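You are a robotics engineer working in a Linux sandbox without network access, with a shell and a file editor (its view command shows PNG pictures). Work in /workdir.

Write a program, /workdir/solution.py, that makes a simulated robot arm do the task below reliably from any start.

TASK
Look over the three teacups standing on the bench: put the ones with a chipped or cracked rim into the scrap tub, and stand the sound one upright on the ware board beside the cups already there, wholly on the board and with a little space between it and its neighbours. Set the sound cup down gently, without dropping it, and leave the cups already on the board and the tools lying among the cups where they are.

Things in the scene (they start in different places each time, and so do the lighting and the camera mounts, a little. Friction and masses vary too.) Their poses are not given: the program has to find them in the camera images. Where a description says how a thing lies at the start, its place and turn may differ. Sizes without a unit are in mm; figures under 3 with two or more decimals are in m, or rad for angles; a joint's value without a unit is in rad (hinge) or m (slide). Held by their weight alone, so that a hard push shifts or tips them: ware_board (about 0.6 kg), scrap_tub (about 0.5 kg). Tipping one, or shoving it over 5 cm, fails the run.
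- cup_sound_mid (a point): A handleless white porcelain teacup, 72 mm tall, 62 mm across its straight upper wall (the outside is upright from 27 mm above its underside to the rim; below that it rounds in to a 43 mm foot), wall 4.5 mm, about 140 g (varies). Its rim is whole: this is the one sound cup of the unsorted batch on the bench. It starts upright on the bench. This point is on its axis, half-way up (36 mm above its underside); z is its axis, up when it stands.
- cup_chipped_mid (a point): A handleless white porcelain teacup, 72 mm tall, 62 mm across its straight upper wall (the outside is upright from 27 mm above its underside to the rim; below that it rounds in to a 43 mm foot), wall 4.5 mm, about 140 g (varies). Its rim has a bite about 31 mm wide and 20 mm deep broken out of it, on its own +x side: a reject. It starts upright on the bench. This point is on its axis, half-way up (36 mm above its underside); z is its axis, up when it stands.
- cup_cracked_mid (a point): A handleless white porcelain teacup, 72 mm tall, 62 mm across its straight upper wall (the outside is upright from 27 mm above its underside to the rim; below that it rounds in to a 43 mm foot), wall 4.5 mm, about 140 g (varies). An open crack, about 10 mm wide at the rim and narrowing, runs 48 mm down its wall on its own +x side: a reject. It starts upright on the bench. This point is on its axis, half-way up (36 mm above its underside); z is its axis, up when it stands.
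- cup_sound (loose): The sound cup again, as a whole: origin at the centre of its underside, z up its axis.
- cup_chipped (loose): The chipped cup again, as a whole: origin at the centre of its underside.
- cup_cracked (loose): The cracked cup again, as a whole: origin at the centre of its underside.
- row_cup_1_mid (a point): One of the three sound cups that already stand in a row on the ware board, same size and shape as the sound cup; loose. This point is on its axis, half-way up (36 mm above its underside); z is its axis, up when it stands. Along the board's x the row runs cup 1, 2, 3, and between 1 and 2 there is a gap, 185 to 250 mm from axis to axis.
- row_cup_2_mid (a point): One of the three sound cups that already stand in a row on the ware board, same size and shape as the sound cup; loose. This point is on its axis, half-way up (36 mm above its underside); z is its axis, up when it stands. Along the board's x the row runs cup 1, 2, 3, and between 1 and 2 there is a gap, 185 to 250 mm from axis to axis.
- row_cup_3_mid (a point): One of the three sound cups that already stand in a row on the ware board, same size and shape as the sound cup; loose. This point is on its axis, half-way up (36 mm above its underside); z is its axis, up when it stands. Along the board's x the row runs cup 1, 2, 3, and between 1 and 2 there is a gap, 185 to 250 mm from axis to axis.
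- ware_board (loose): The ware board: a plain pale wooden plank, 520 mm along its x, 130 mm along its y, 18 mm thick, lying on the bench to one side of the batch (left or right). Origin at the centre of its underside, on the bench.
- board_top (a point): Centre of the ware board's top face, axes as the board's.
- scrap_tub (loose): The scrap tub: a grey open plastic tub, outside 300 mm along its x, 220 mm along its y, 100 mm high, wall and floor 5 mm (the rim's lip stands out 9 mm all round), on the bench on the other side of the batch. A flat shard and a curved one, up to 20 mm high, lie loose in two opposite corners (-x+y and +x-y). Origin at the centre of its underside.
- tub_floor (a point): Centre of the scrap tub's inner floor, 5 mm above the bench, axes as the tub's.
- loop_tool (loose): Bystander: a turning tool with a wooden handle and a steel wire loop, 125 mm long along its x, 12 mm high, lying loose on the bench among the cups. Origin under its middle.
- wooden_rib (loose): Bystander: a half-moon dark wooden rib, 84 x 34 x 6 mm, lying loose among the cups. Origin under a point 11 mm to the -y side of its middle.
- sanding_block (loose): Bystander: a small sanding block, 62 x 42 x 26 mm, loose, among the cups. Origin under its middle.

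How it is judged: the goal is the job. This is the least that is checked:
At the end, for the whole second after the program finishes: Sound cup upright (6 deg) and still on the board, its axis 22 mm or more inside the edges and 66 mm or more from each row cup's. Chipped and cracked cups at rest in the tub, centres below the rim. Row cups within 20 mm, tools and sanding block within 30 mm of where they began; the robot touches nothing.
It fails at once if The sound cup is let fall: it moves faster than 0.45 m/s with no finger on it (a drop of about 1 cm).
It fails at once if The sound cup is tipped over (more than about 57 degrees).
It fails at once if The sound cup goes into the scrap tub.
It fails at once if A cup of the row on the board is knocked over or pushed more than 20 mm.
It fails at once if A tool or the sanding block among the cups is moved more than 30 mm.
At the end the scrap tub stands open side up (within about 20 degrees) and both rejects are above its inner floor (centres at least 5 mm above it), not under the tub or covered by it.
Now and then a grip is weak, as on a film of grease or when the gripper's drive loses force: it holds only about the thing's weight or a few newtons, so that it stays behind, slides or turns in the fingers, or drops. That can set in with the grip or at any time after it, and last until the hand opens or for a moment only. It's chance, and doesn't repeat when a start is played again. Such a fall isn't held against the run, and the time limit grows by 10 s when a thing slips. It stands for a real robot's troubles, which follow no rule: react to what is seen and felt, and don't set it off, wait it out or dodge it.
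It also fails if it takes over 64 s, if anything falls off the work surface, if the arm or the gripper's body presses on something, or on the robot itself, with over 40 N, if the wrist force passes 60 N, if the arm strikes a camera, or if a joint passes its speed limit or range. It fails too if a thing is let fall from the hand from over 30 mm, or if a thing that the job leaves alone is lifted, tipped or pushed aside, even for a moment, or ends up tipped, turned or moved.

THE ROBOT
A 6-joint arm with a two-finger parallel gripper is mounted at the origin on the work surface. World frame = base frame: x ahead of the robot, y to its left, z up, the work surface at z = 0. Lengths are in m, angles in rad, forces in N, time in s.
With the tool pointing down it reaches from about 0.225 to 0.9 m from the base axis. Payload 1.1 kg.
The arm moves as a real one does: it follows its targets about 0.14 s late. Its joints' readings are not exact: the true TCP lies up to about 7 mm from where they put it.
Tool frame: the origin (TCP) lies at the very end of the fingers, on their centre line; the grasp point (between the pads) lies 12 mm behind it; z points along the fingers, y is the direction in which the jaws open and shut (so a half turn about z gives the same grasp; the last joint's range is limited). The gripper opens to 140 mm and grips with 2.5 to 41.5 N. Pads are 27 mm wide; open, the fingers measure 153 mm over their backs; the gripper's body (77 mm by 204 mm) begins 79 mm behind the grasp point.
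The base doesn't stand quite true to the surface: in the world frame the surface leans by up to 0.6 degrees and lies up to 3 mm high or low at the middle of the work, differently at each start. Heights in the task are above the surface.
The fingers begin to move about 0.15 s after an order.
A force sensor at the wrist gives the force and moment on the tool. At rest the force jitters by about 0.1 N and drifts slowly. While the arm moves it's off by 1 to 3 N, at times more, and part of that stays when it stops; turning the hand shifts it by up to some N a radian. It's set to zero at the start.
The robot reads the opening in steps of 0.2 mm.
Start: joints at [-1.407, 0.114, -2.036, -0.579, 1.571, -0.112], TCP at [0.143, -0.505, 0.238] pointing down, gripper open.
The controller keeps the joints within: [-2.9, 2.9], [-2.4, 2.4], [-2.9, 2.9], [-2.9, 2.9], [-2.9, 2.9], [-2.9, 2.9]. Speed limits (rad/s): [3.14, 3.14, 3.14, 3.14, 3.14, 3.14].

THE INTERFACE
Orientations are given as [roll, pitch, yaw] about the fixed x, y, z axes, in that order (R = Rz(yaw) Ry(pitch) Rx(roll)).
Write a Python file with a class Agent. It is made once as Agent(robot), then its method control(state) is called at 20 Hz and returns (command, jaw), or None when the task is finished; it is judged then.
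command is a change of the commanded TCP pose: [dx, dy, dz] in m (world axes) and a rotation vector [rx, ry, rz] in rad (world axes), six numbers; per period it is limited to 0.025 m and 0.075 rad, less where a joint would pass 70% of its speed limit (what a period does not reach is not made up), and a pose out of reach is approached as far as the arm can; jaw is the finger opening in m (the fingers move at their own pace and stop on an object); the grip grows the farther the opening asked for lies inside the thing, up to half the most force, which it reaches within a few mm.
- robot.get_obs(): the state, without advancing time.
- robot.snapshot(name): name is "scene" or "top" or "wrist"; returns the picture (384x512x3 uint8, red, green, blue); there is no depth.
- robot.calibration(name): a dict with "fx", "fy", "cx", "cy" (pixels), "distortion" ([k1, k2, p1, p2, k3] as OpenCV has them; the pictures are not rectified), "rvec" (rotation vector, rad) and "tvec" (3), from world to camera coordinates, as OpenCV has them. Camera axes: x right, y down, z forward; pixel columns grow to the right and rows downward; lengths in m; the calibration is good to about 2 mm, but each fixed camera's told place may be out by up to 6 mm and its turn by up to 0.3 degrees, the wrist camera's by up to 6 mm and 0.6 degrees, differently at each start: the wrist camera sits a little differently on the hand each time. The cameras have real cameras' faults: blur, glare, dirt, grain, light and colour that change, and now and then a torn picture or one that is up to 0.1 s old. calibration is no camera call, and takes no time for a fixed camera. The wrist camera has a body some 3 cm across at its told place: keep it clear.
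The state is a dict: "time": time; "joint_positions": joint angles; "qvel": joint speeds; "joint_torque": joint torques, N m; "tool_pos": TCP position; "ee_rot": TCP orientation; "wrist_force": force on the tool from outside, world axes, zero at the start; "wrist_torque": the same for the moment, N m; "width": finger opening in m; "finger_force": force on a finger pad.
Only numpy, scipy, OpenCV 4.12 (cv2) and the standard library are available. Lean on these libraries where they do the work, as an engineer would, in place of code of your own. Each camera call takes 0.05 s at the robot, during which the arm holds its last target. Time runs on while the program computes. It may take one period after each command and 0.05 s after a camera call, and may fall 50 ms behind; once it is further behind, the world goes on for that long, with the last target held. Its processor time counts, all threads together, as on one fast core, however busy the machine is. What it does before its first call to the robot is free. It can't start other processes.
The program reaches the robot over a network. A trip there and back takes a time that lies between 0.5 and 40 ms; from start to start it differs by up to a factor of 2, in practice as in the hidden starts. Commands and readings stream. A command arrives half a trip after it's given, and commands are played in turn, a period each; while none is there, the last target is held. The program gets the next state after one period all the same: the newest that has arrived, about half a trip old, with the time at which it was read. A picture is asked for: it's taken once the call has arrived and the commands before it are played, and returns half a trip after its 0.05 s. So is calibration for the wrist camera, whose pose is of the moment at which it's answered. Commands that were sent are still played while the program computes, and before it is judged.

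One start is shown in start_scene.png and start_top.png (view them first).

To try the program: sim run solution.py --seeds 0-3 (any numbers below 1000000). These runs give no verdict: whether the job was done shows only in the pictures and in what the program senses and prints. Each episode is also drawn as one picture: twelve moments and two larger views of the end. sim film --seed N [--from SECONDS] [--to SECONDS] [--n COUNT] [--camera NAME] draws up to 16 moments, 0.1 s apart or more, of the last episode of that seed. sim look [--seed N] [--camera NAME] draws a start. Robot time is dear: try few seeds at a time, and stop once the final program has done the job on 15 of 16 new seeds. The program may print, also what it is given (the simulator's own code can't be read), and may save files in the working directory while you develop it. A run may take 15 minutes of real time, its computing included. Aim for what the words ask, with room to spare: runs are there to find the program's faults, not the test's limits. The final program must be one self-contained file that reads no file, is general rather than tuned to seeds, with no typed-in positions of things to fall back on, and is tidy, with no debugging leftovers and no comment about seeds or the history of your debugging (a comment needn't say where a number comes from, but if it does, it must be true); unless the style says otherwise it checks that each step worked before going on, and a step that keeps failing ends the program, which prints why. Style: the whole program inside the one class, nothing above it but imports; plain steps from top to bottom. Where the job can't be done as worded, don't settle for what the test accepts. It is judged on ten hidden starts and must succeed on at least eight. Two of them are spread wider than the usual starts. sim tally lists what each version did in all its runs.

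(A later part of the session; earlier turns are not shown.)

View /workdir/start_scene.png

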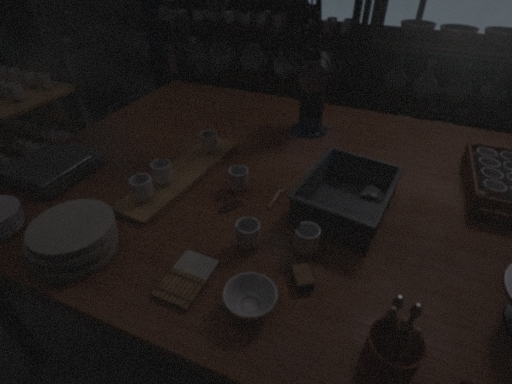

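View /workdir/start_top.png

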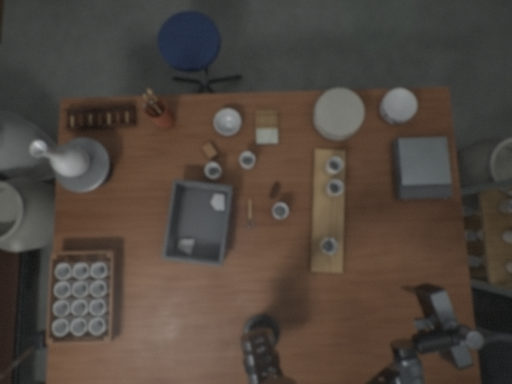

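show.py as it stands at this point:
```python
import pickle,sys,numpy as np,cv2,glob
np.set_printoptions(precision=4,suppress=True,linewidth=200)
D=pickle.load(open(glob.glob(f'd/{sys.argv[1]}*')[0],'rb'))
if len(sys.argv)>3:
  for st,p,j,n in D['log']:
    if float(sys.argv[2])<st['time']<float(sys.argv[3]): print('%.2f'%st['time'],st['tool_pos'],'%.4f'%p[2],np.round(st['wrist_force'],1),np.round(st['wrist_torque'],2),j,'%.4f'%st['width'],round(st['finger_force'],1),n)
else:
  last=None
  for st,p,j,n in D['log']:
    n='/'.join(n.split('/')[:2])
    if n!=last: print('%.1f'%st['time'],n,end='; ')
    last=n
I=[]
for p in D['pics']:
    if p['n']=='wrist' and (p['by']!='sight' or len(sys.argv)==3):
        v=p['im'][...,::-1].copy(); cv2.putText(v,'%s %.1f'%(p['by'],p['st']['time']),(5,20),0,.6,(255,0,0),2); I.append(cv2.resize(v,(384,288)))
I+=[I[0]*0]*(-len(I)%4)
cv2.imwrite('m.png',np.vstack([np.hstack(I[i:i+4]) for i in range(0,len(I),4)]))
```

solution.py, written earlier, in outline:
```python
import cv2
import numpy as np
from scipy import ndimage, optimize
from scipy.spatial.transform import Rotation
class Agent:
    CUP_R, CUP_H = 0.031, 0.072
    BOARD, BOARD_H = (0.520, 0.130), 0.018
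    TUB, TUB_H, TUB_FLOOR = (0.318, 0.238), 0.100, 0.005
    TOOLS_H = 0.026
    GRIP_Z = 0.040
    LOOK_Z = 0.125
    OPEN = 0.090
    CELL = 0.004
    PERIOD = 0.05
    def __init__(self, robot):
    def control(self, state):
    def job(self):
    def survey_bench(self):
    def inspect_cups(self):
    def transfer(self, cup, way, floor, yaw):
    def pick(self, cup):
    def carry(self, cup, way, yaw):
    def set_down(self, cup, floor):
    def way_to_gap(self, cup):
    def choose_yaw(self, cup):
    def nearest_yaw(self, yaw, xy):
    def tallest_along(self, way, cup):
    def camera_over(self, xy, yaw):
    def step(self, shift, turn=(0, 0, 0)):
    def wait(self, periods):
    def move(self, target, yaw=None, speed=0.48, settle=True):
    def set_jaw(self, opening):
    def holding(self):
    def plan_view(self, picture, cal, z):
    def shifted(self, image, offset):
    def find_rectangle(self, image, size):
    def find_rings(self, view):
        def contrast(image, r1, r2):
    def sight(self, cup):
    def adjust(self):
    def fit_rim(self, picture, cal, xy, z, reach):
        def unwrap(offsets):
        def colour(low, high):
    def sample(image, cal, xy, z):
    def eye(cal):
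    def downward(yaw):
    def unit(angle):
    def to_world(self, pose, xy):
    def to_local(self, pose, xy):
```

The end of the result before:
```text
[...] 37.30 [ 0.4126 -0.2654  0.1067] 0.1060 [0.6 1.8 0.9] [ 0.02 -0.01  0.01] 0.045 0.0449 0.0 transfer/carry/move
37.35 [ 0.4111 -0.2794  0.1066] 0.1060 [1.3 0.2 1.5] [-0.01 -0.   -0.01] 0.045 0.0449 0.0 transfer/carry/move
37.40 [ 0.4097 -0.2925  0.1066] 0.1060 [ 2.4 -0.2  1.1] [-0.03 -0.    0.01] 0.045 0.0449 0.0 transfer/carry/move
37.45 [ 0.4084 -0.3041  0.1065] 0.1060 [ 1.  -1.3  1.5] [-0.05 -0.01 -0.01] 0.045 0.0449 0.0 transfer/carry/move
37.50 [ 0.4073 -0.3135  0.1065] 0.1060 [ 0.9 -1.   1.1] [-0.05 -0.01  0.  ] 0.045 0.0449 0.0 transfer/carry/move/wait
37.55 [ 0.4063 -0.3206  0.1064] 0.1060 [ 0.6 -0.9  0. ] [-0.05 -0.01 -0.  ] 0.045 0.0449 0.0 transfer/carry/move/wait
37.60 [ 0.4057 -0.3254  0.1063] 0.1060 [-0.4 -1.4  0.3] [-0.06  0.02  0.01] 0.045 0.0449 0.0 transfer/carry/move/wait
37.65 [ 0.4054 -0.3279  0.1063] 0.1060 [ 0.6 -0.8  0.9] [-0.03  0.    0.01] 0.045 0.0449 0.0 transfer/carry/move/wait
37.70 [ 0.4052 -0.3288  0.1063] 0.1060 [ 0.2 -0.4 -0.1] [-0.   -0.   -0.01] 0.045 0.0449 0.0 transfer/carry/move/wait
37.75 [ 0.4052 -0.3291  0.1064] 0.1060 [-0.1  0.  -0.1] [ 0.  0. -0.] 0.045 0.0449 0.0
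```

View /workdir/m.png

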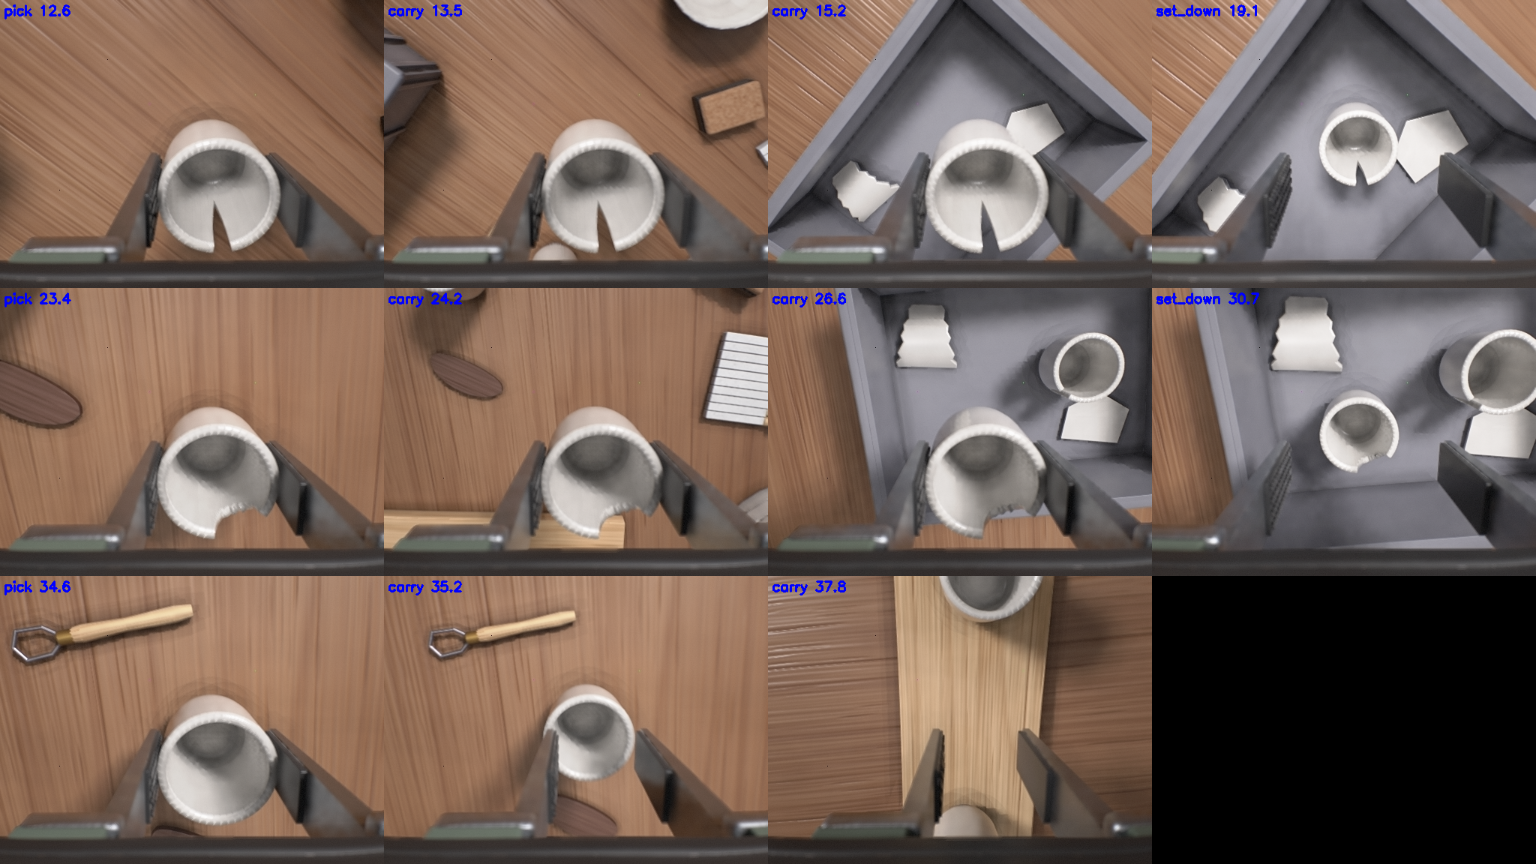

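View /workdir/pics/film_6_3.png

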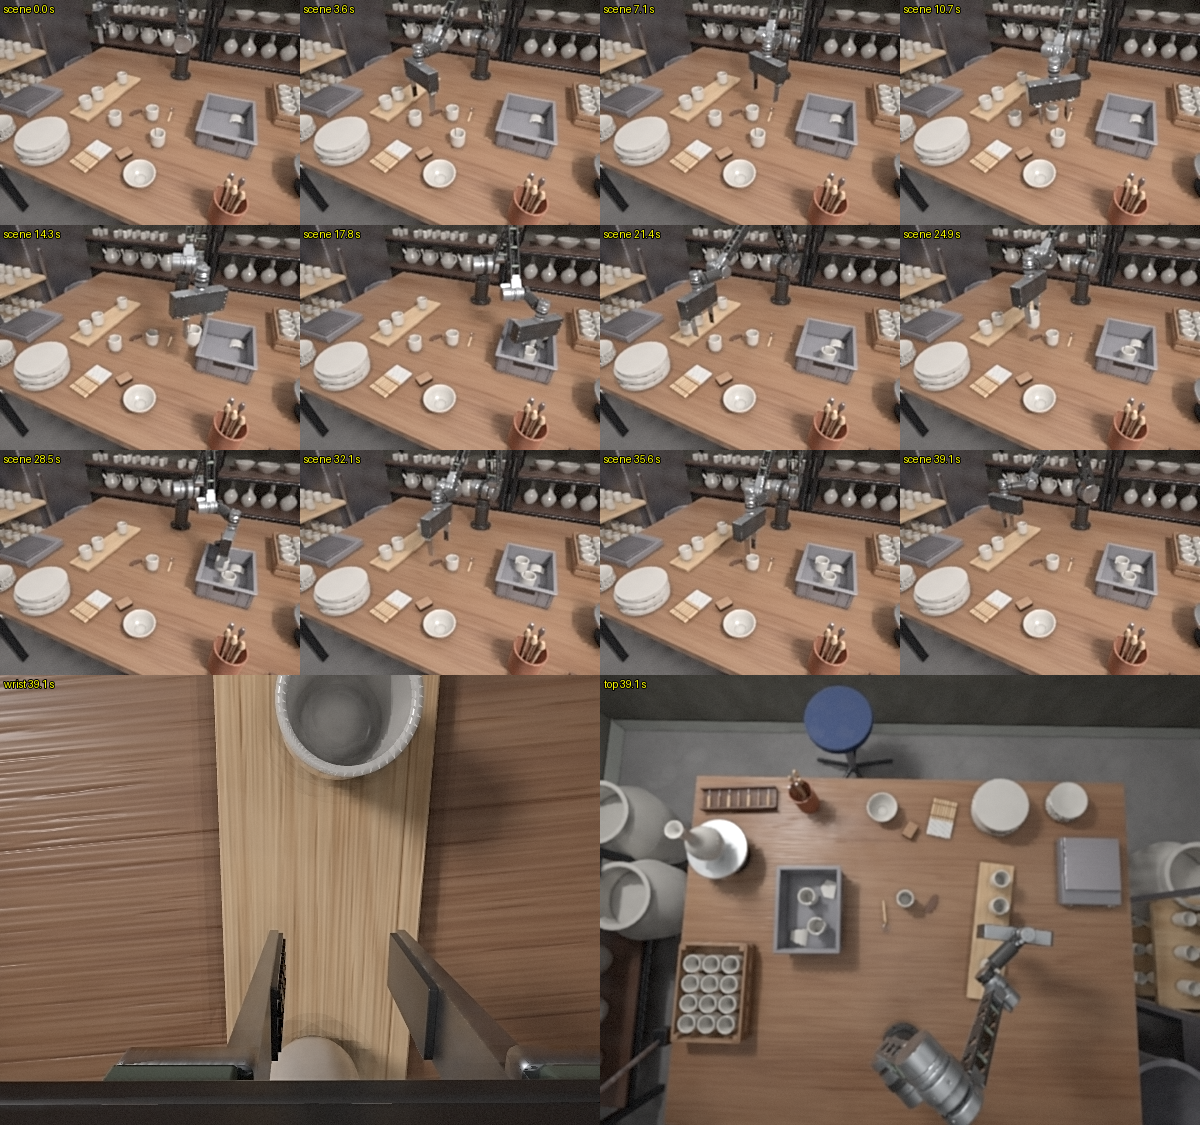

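```bash
cd /workdir; python3 show.py r004 12.3 19 | cut -c1-105 | awk 'NR<14 || NR>68'; python3 - <<'E'
import pickle,glob,numpy as np
from solution import Agent
np.set_printoptions(precision=1,suppress=True)
a=Agent.__new__(Agent)
for f in sorted(glob.glob('d/r*')):
    D=pickle.load(open(f,'rb'))
    print(f,sorted(set(round(l[0]['finger_force']) for l in D['log'])))
    for p in D['pics']:
        if p['by'] in('pick','carry'):
            c=p['cal']; E=a.eye(c); 
            from scipy.spatial.transform import Rotation as R
            Rt=R.from_euler('xyz',p['st']['ee_rot']); tcp=E-Rt.apply([.0672,-.0155,-.1721])
            o=a.fit_rim(p['im'],c,tcp[:2],tcp[2]+.032,.02)
            print(p['by'],Rt.inv().apply(np.r_[o['xy']-tcp[:2],0])*1e3,round(o['radius']*1e3,1),round(o['support'],2),round(p['st']['finger_force'],1))
    print([(round(o['support'],2),round(o['radius']*1e3,1),round(float(o['gaps'].max()),2)) for _,_,o in D['fits']])
E
```

```text
12.33 [0.6997 0.0911 0.0432] 0.0424 [-0.2 -0.1 -0.3] [ 0.02  0.01 -0.  ] 0.045 0.0681 0.0 transfer/pick/s
12.38 [0.6997 0.0911 0.0432] 0.0424 [-0.3 -0.1 -0.1] [ 0.03  0.   -0.  ] 0.045 0.0681 0.0 transfer/pick/s
12.43 [0.6997 0.0911 0.0432] 0.0424 [-0.2 -0.  -0.3] [ 0.02  0.01 -0.01] 0.045 0.0681 0.0 transfer/pick/s
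12.48 [0.6997 0.0911 0.0432] 0.0424 [-0.3  0.  -0.2] [ 0.02 -0.    0.01] 0.045 0.0679 0.0 transfer/pick/s
12.53 [0.6997 0.0911 0.0432] 0.0424 [-0.4  0.1 -0.3] [ 0.02 -0.    0.  ] 0.045 0.0655 0.0 transfer/pick/s
12.58 [0.6997 0.0911 0.0432] 0.0424 [-0.2 -0.1 -0.4] [ 0.02 -0.01 -0.  ] 0.045 0.0626 20.7 transfer/pick/
12.63 [0.6997 0.0911 0.0432] 0.0447 [-0.3  0.1 -0.2] [ 0.04 -0.01 -0.  ] 0.045 0.0626 20.7 transfer/carry
12.78 [0.6997 0.0911 0.0432] 0.0493 [-0.1 -0.  -0.2] [ 0.03 -0.02 -0.01] 0.045 0.0626 20.7 transfer/carry
12.82 [0.6997 0.0911 0.0432] 0.0562 [-0.1 -0.1 -0.2] [ 0.03 -0.   -0.01] 0.045 0.0626 20.7 transfer/carry
12.88 [0.6993 0.0911 0.0433] 0.0653 [-0.  -0.1 -2.5] [ 0.02 -0.04 -0.  ] 0.045 0.0626 20.7 transfer/carry
12.93 [0.6984 0.091  0.0446] 0.0768 [ 0.4  0.3 -3.9] [ 0.03  0.02 -0.  ] 0.045 0.0626 20.7 transfer/carry
12.97 [0.6975 0.091  0.0484] 0.0906 [ 0.3  0.7 -3.2] [ 0.02 -0.01 -0.  ] 0.045 0.0626 20.7 transfer/carry
13.03 [0.6969 0.091  0.0548] 0.1043 [ 0.4 -0.1 -2.8] [0.02 0.03 0.  ] 0.045 0.0626 20.7 transfer/carry/mo
16.00 [0.5373 0.3653 0.074 ] 0.0614 [ 0.6 -0.7 -3.1] [ 0.03 -0.01 -0.01] 0.045 0.0626 20.7 transfer/set_d
16.05 [0.5371 0.3652 0.0678] 0.0614 [-1.2 -0.4 -3.9] [ 0.03  0.01 -0.01] 0.045 0.0626 20.7 transfer/set_d
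16.10 [0.5371 0.3652 0.0639] 0.0614 [-0.8  0.2 -4. ] [ 0.03 -0.   -0.01] 0.045 0.0626 20.7 transfer/set_d
16.15 [0.5373 0.3652 0.0622] 0.0614 [-0.3 -0.1 -2.7] [ 0.04  0.01 -0.01] 0.045 0.0626 20.7 transfer/set_d
16.20 [0.5376 0.3655 0.062 ] 0.0614 [-0.2 -0.1 -2.1] [ 0.03 -0.01  0.01] 0.045 0.0626 20.7 transfer/set_d
16.25 [0.538  0.3657 0.0623] 0.0614 [-0.1 -0.1 -1.4] [ 0.05 -0.03 -0.01] 0.045 0.0626 20.7 transfer/set_d
16.30 [0.5381 0.3657 0.0624] 0.0614 [-0.1 -0.2 -1.4] [ 0.03 -0.   -0.  ] 0.045 0.0626 20.7 transfer/set_d
16.35 [0.5382 0.3658 0.0624] 0.0607 [-0.2 -0.  -1.9] [ 0.04 -0.01 -0.01] 0.045 0.0626 20.7 transfer/set_d
16.40 [0.5382 0.3658 0.0624] 0.0599 [-0.6 -0.3 -1.8] [ 0.03  0.   -0.  ] 0.045 0.0626 20.7 transfer/set_d
16.45 [0.5383 0.3658 0.0625] 0.0592 [-0.3 -0.1 -1.8] [0.03 0.01 0.  ] 0.045 0.0626 20.7 transfer/set_down
16.50 [0.5383 0.3659 0.0625] 0.0584 [-0.4 -0.2 -1.6] [ 0.03 -0.    0.01] 0.045 0.0626 20.7 transfer/set_d
16.55 [0.5384 0.3659 0.0623] 0.0577 [-0.1 -0.2 -1.7] [ 0.03 -0.    0.01] 0.045 0.0626 20.7 transfer/set_d
16.60 [0.5384 0.3659 0.0616] 0.0569 [-0.6  0.3 -1.8] [ 0.04 -0.    0.  ] 0.045 0.0626 20.7 transfer/set_d
16.65 [0.5382 0.3658 0.0606] 0.0562 [-0.6 -0.2 -1.5] [ 0.02 -0.02 -0.  ] 0.045 0.0626 20.7 transfer/set_d
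16.70 [0.5381 0.3657 0.0596] 0.0554 [-0.5 -0.5 -1.3] [ 0.02 -0.   -0.01] 0.045 0.0626 20.7 transfer/set_d
16.75 [0.538  0.3657 0.0586] 0.0547 [ 0.  -0.4 -2. ] [ 0.02 -0.   -0.01] 0.045 0.0626 20.7 transfer/set_d
16.80 [0.5379 0.3656 0.0577] 0.0539 [ 0.   0.1 -2.4] [ 0.02 -0.    0.  ] 0.045 0.0626 20.7 transfer/set_d
16.85 [0.5379 0.3656 0.0568] 0.0532 [-0.1  0.  -2.2] [0.04 0.01 0.01] 0.045 0.0626 20.7 transfer/set_down
16.90 [0.5379 0.3656 0.056 ] 0.0524 [-0.3  0.2 -2.1] [0.04 0.01 0.  ] 0.045 0.0626 20.7 transfer/set_down
16.95 [0.5379 0.3656 0.0552] 0.0517 [-0.5  0.4 -1.5] [ 0.04 -0.    0.  ] 0.045 0.0626 20.7 transfer/set_d
17.00 [0.5379 0.3656 0.0545] 0.0509 [-0.3 -0.  -1.7] [ 0.02 -0.   -0.  ] 0.045 0.0626 20.7 transfer/set_d
17.05 [0.5379 0.3656 0.0537] 0.0502 [-0.2  0.2 -1.4] [0.04 0.   0.  ] 0.045 0.0626 20.7 transfer/set_down
17.10 [0.5379 0.3656 0.0529] 0.0494 [-0.   0.2 -1.7] [ 0.03  0.   -0.01] 0.045 0.0626 20.7 transfer/set_d
17.15 [0.5379 0.3656 0.0522] 0.0487 [ 0.   0.1 -2.1] [0.04 0.01 0.01] 0.045 0.0626 20.7 transfer/set_down
17.20 [0.5379 0.3656 0.0514] 0.0479 [ 0.   0.3 -1.9] [ 0.03 -0.    0.  ] 0.045 0.0626 20.7 transfer/set_d
17.25 [0.5379 0.3656 0.0507] 0.0472 [-0.2 -0.4 -2.2] [ 0.04 -0.    0.01] 0.045 0.0626 20.7 transfer/set_d
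17.30 [0.5379 0.3656 0.0499] 0.0464 [ 0.  -0.3 -2.1] [ 0.04 -0.01 -0.  ] 0.045 0.0626 20.7 transfer/set_d
17.35 [0.5379 0.3656 0.0492] 0.0457 [-0.  -0.3 -1.9] [ 0.03 -0.   -0.  ] 0.045 0.0626 20.7 transfer/set_d
17.40 [0.5379 0.3656 0.0484] 0.0449 [-0.4 -0.2 -2.4] [ 0.03 -0.    0.  ] 0.045 0.0626 20.7 transfer/set_d
17.45 [0.5379 0.3656 0.0477] 0.0442 [-0.2 -0.2 -2.2] [ 0.04 -0.01 -0.  ] 0.045 0.0626 20.7 transfer/set_d
17.50 [0.538  0.3657 0.0471] 0.0466 [-1.6 -1.2  2.3] [-0.11  0.29  0.01] 0.045 0.0626 20.7 transfer/set_d
17.55 [0.5385 0.366  0.0471] 0.0466 [-1.4 -1.   4.3] [-0.07  0.27  0.03] 0.045 0.0626 20.7 transfer/set_d
17.60 [0.5386 0.3661 0.047 ] 0.0466 [-1.1 -1.1  5.6] [-0.15  0.29  0.03] 0.045 0.0626 20.7 transfer/set_d
17.65 [0.5386 0.3661 0.0471] 0.0466 [-0.7 -1.2  4.4] [-0.15  0.22  0.01] 0.045 0.0626 20.7 transfer/set_d
17.70 [0.5386 0.3661 0.0471] 0.0466 [ 0.2 -0.5  2.8] [-0.05  0.02  0.  ] 0.045 0.0626 20.7 transfer/set_d
17.75 [0.5385 0.3661 0.0471] 0.0466 [ 0.8 -0.3  2.5] [ 0.06 -0.14 -0.01] 0.045 0.0626 20.7 transfer/set_d
17.80 [0.5384 0.366  0.0471] 0.0466 [0.6 0.3 2.8] [ 0.11 -0.16 -0.  ] 0.09 0.0626 20.7 transfer/set_down/
17.85 [0.5383 0.366  0.0471] 0.0466 [0.6 0.7 2.8] [ 0.14 -0.13 -0.01] 0.09 0.0626 20.7 transfer/set_down/
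17.90 [0.5382 0.3659 0.0471] 0.0466 [0.4 0.2 2.4] [ 0.16 -0.14 -0.01] 0.09 0.0626 20.7 transfer/set_down/
17.95 [0.5381 0.3659 0.0471] 0.0466 [0.5 0.2 2.5] [ 0.09 -0.15 -0.  ] 0.09 0.0626 20.7 transfer/set_down/
18.00 [0.5377 0.3658 0.0468] 0.0466 [ 0.1 -0.4 -0.2] [-0.01 -0.   -0.01] 0.09 0.0649 0.0 transfer/set_dow
18.05 [0.5374 0.3657 0.0466] 0.0466 [-0.2 -0.  -0.2] [ 0.04 -0.01  0.02] 0.09 0.0729 0.0 transfer/set_dow
18.10 [0.5374 0.3657 0.0466] 0.0466 [-0.5 -0.2 -0.1] [ 0.03 -0.01  0.01] 0.09 0.0824 0.0 transfer/set_dow
18.15 [0.5374 0.3657 0.0466] 0.0466 [-0.2 -0.3  0. ] [0.02 0.01 0.  ] 0.09 0.0873 0.0 transfer/set_down/s
18.20 [0.5374 0.3657 0.0466] 0.0466 [-0.2 -0.1 -0. ] [ 0.04  0.   -0.01] 0.09 0.0891 0.0 transfer/set_dow
18.25 [0.5374 0.3657 0.0466] 0.0466 [-0.1 -0.2 -0.1] [0.03 0.01 0.01] 0.09 0.0897 0.0 transfer/set_down/s
18.30 [0.5374 0.3657 0.0466] 0.0489 [-0.1  0.1 -0.3] [ 0.02 -0.    0.01] 0.09 0.0899 0.0 transfer/set_dow
18.35 [0.5374 0.3657 0.0466] 0.0535 [-0.2  0.   0. ] [ 0.03 -0.   -0.01] 0.09 0.0899 0.0 transfer/set_dow
18.40 [0.5373 0.3657 0.0467] 0.0605 [-0.4 -0.1 -0.3] [0.03 0.   0.01] 0.09 0.0899 0.0 transfer/set_down/m
18.45 [0.5371 0.3656 0.0474] 0.0697 [-0.2  0.4 -0.7] [ 0.03 -0.01  0.02] 0.09 0.0901 0.0 transfer/set_dow
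18.50 [0.5365 0.3653 0.0495] 0.0813 [ 0.7  0.2 -0.5] [ 0.02 -0.01 -0.  ] 0.09 0.0901 0.0 transfer/set_dow
18.55 [0.536  0.365  0.0537] 0.0952 [ 0.7  0.6 -1.5] [ 0.03  0.   -0.01] 0.09 0.0901 0.0 transfer/set_dow
18.60 [0.5358 0.3649 0.0606] 0.1068 [ 0.4  0.8 -1.3] [ 0.02  0.01 -0.  ] 0.09 0.0901 0.0 transfer/set_dow
18.65 [0.536 0.365 0.07 ] 0.1161 [-0.6  0.8 -0.7] [0.04 0.02 0.01] 0.09 0.0901 0.0 transfer/set_down/move
18.70 [0.5363 0.3651 0.0815] 0.1230 [-1.4  1.6 -2.2] [ 0.03 -0.   -0.  ] 0.09 0.0901 0.0 transfer/set_dow
18.75 [0.5369 0.3655 0.094 ] 0.1277 [-1.2  0.6 -1.1] [0.04 0.01 0.  ] 0.09 0.0901 0.0 transfer/set_down/m
18.80 [0.5375 0.3658 0.1059] 0.1300 [-0.6  0.1  0.4] [ 0.03 -0.01 -0.01] 0.09 0.0901 0.0 transfer/set_dow
18.85 [0.538  0.3661 0.1158] 0.1300 [-1.3 -0.6  0.9] [0.02 0.01 0.  ] 0.09 0.0901 0.0 transfer/set_down/m
18.90 [0.5382 0.3662 0.1233] 0.1300 [0.4 0.2 0.8] [ 0.03  0.   -0.01] 0.09 0.0901 0.0 transfer/set_down/m
18.95 [0.5383 0.3662 0.1281] 0.1300 [0.  0.5 1.3] [ 0.03  0.   -0.01] 0.09 0.0901 0.0 transfer/set_down/m
d/r003_7555.pk [0, 21]
pick [2.7 0.6 0. ] 31.1 0.55 20.7
carry [3.3 0.4 0. ] 30.9 0.45 20.7
carry [3.9 0.2 0. ] 30.8 0.5 20.7
pick [ 3.2 -0.4  0. ] 31.7 0.5 20.7
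carry [ 3.8  0.9 -0. ] 30.3 0.58 20.7
carry [4.8 4.9 0. ] 30.8 0.41 20.8
pick [3.1 0.3 0. ] 31.1 0.51 20.7
carry [ 3.6 -0.3  0. ] 30.9 0.58 20.7
carry [1.3 1.  0. ] 31.1 0.49 20.7
[(np.float64(0.93), np.float64(31.5), 1.15), (np.float64(0.92), np.float64(31.4), 1.15), (np.float64(1.0), np.float64(31.5), 0.05), (np.float64(1.0), np.float64(31.5), 0.05), (np.float64(1.0), np.float64(31.4), 0.11), (np.float64(1.0), np.float64(31.4), 0.12), (np.float64(0.54), np.float64(31.5), 1.89), (np.float64(0.58), np.float64(31.7), 1.9), (np.float64(0.85), np.float64(31.4), 1.1), (np.float64(0.87), np.float64(31.4), 1.11), (np.float64(0.97), np.float64(31.4), 1.1), (np.float64(0.86), np.float64(31.4), 0.96), (np.float64(1.0), np.float64(31.4), 0.04)]
d/r004_7554.pk [0, 11, 12, 21]
pick [-1.7  1.1 -0. ] 31.7 0.89 20.7
carry [-1.7  1.  -0. ] 31.8 0.84 20.7
carry [-1.7  0.9 -0. ] 31.9 0.92 20.7
pick [-0.6  0.7 -0. ] 31.5 0.63 20.7
carry [0.7 0.4 0. ] 31.3 0.65 20.7
carry [0.3 0.5 0. ] 31.3 0.55 20.7
pick [-0.4 -0.2 -0. ] 30.4 0.86 20.7
carry [12.1  1.9  0. ] 31.5 0.32 0.0
carry [ -8.5 -12.2  -0. ] 30.7 0.52 0.0
[(np.float64(0.99), np.float64(32.1), 0.65), (np.float64(0.99), np.float64(32.0), 0.61), (np.float64(0.8), np.float64(31.9), 1.07), (np.float64(0.81), np.float64(31.9), 1.08), (np.float64(1.0), np.float64(31.6), 0.07), (np.float64(1.0), np.float64(31.6), 0.06), (np.float64(1.0), np.float64(31.5), 0.08), (np.float64(1.0), np.float64(31.5), 0.08), (np.float64(0.52), np.float64(31.7), 2.92), (np.float64(0.51), np.float64(31.9), 2.69), (np.float64(1.0), np.float64(32.1), 0.49), (np.float64(0.99), np.float64(32.1), 0.56), (np.float64(0.96), np.float64(32.0), 1.01), (np.float64(0.97), np.float64(32.0), 1.02), (np.float64(0.97), np.float64(32.1), 1.03), (np.float64(0.86), np.float64(32.0), 1.03), (np.float64(1.0), np.float64(31.6), 0.06)]
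```

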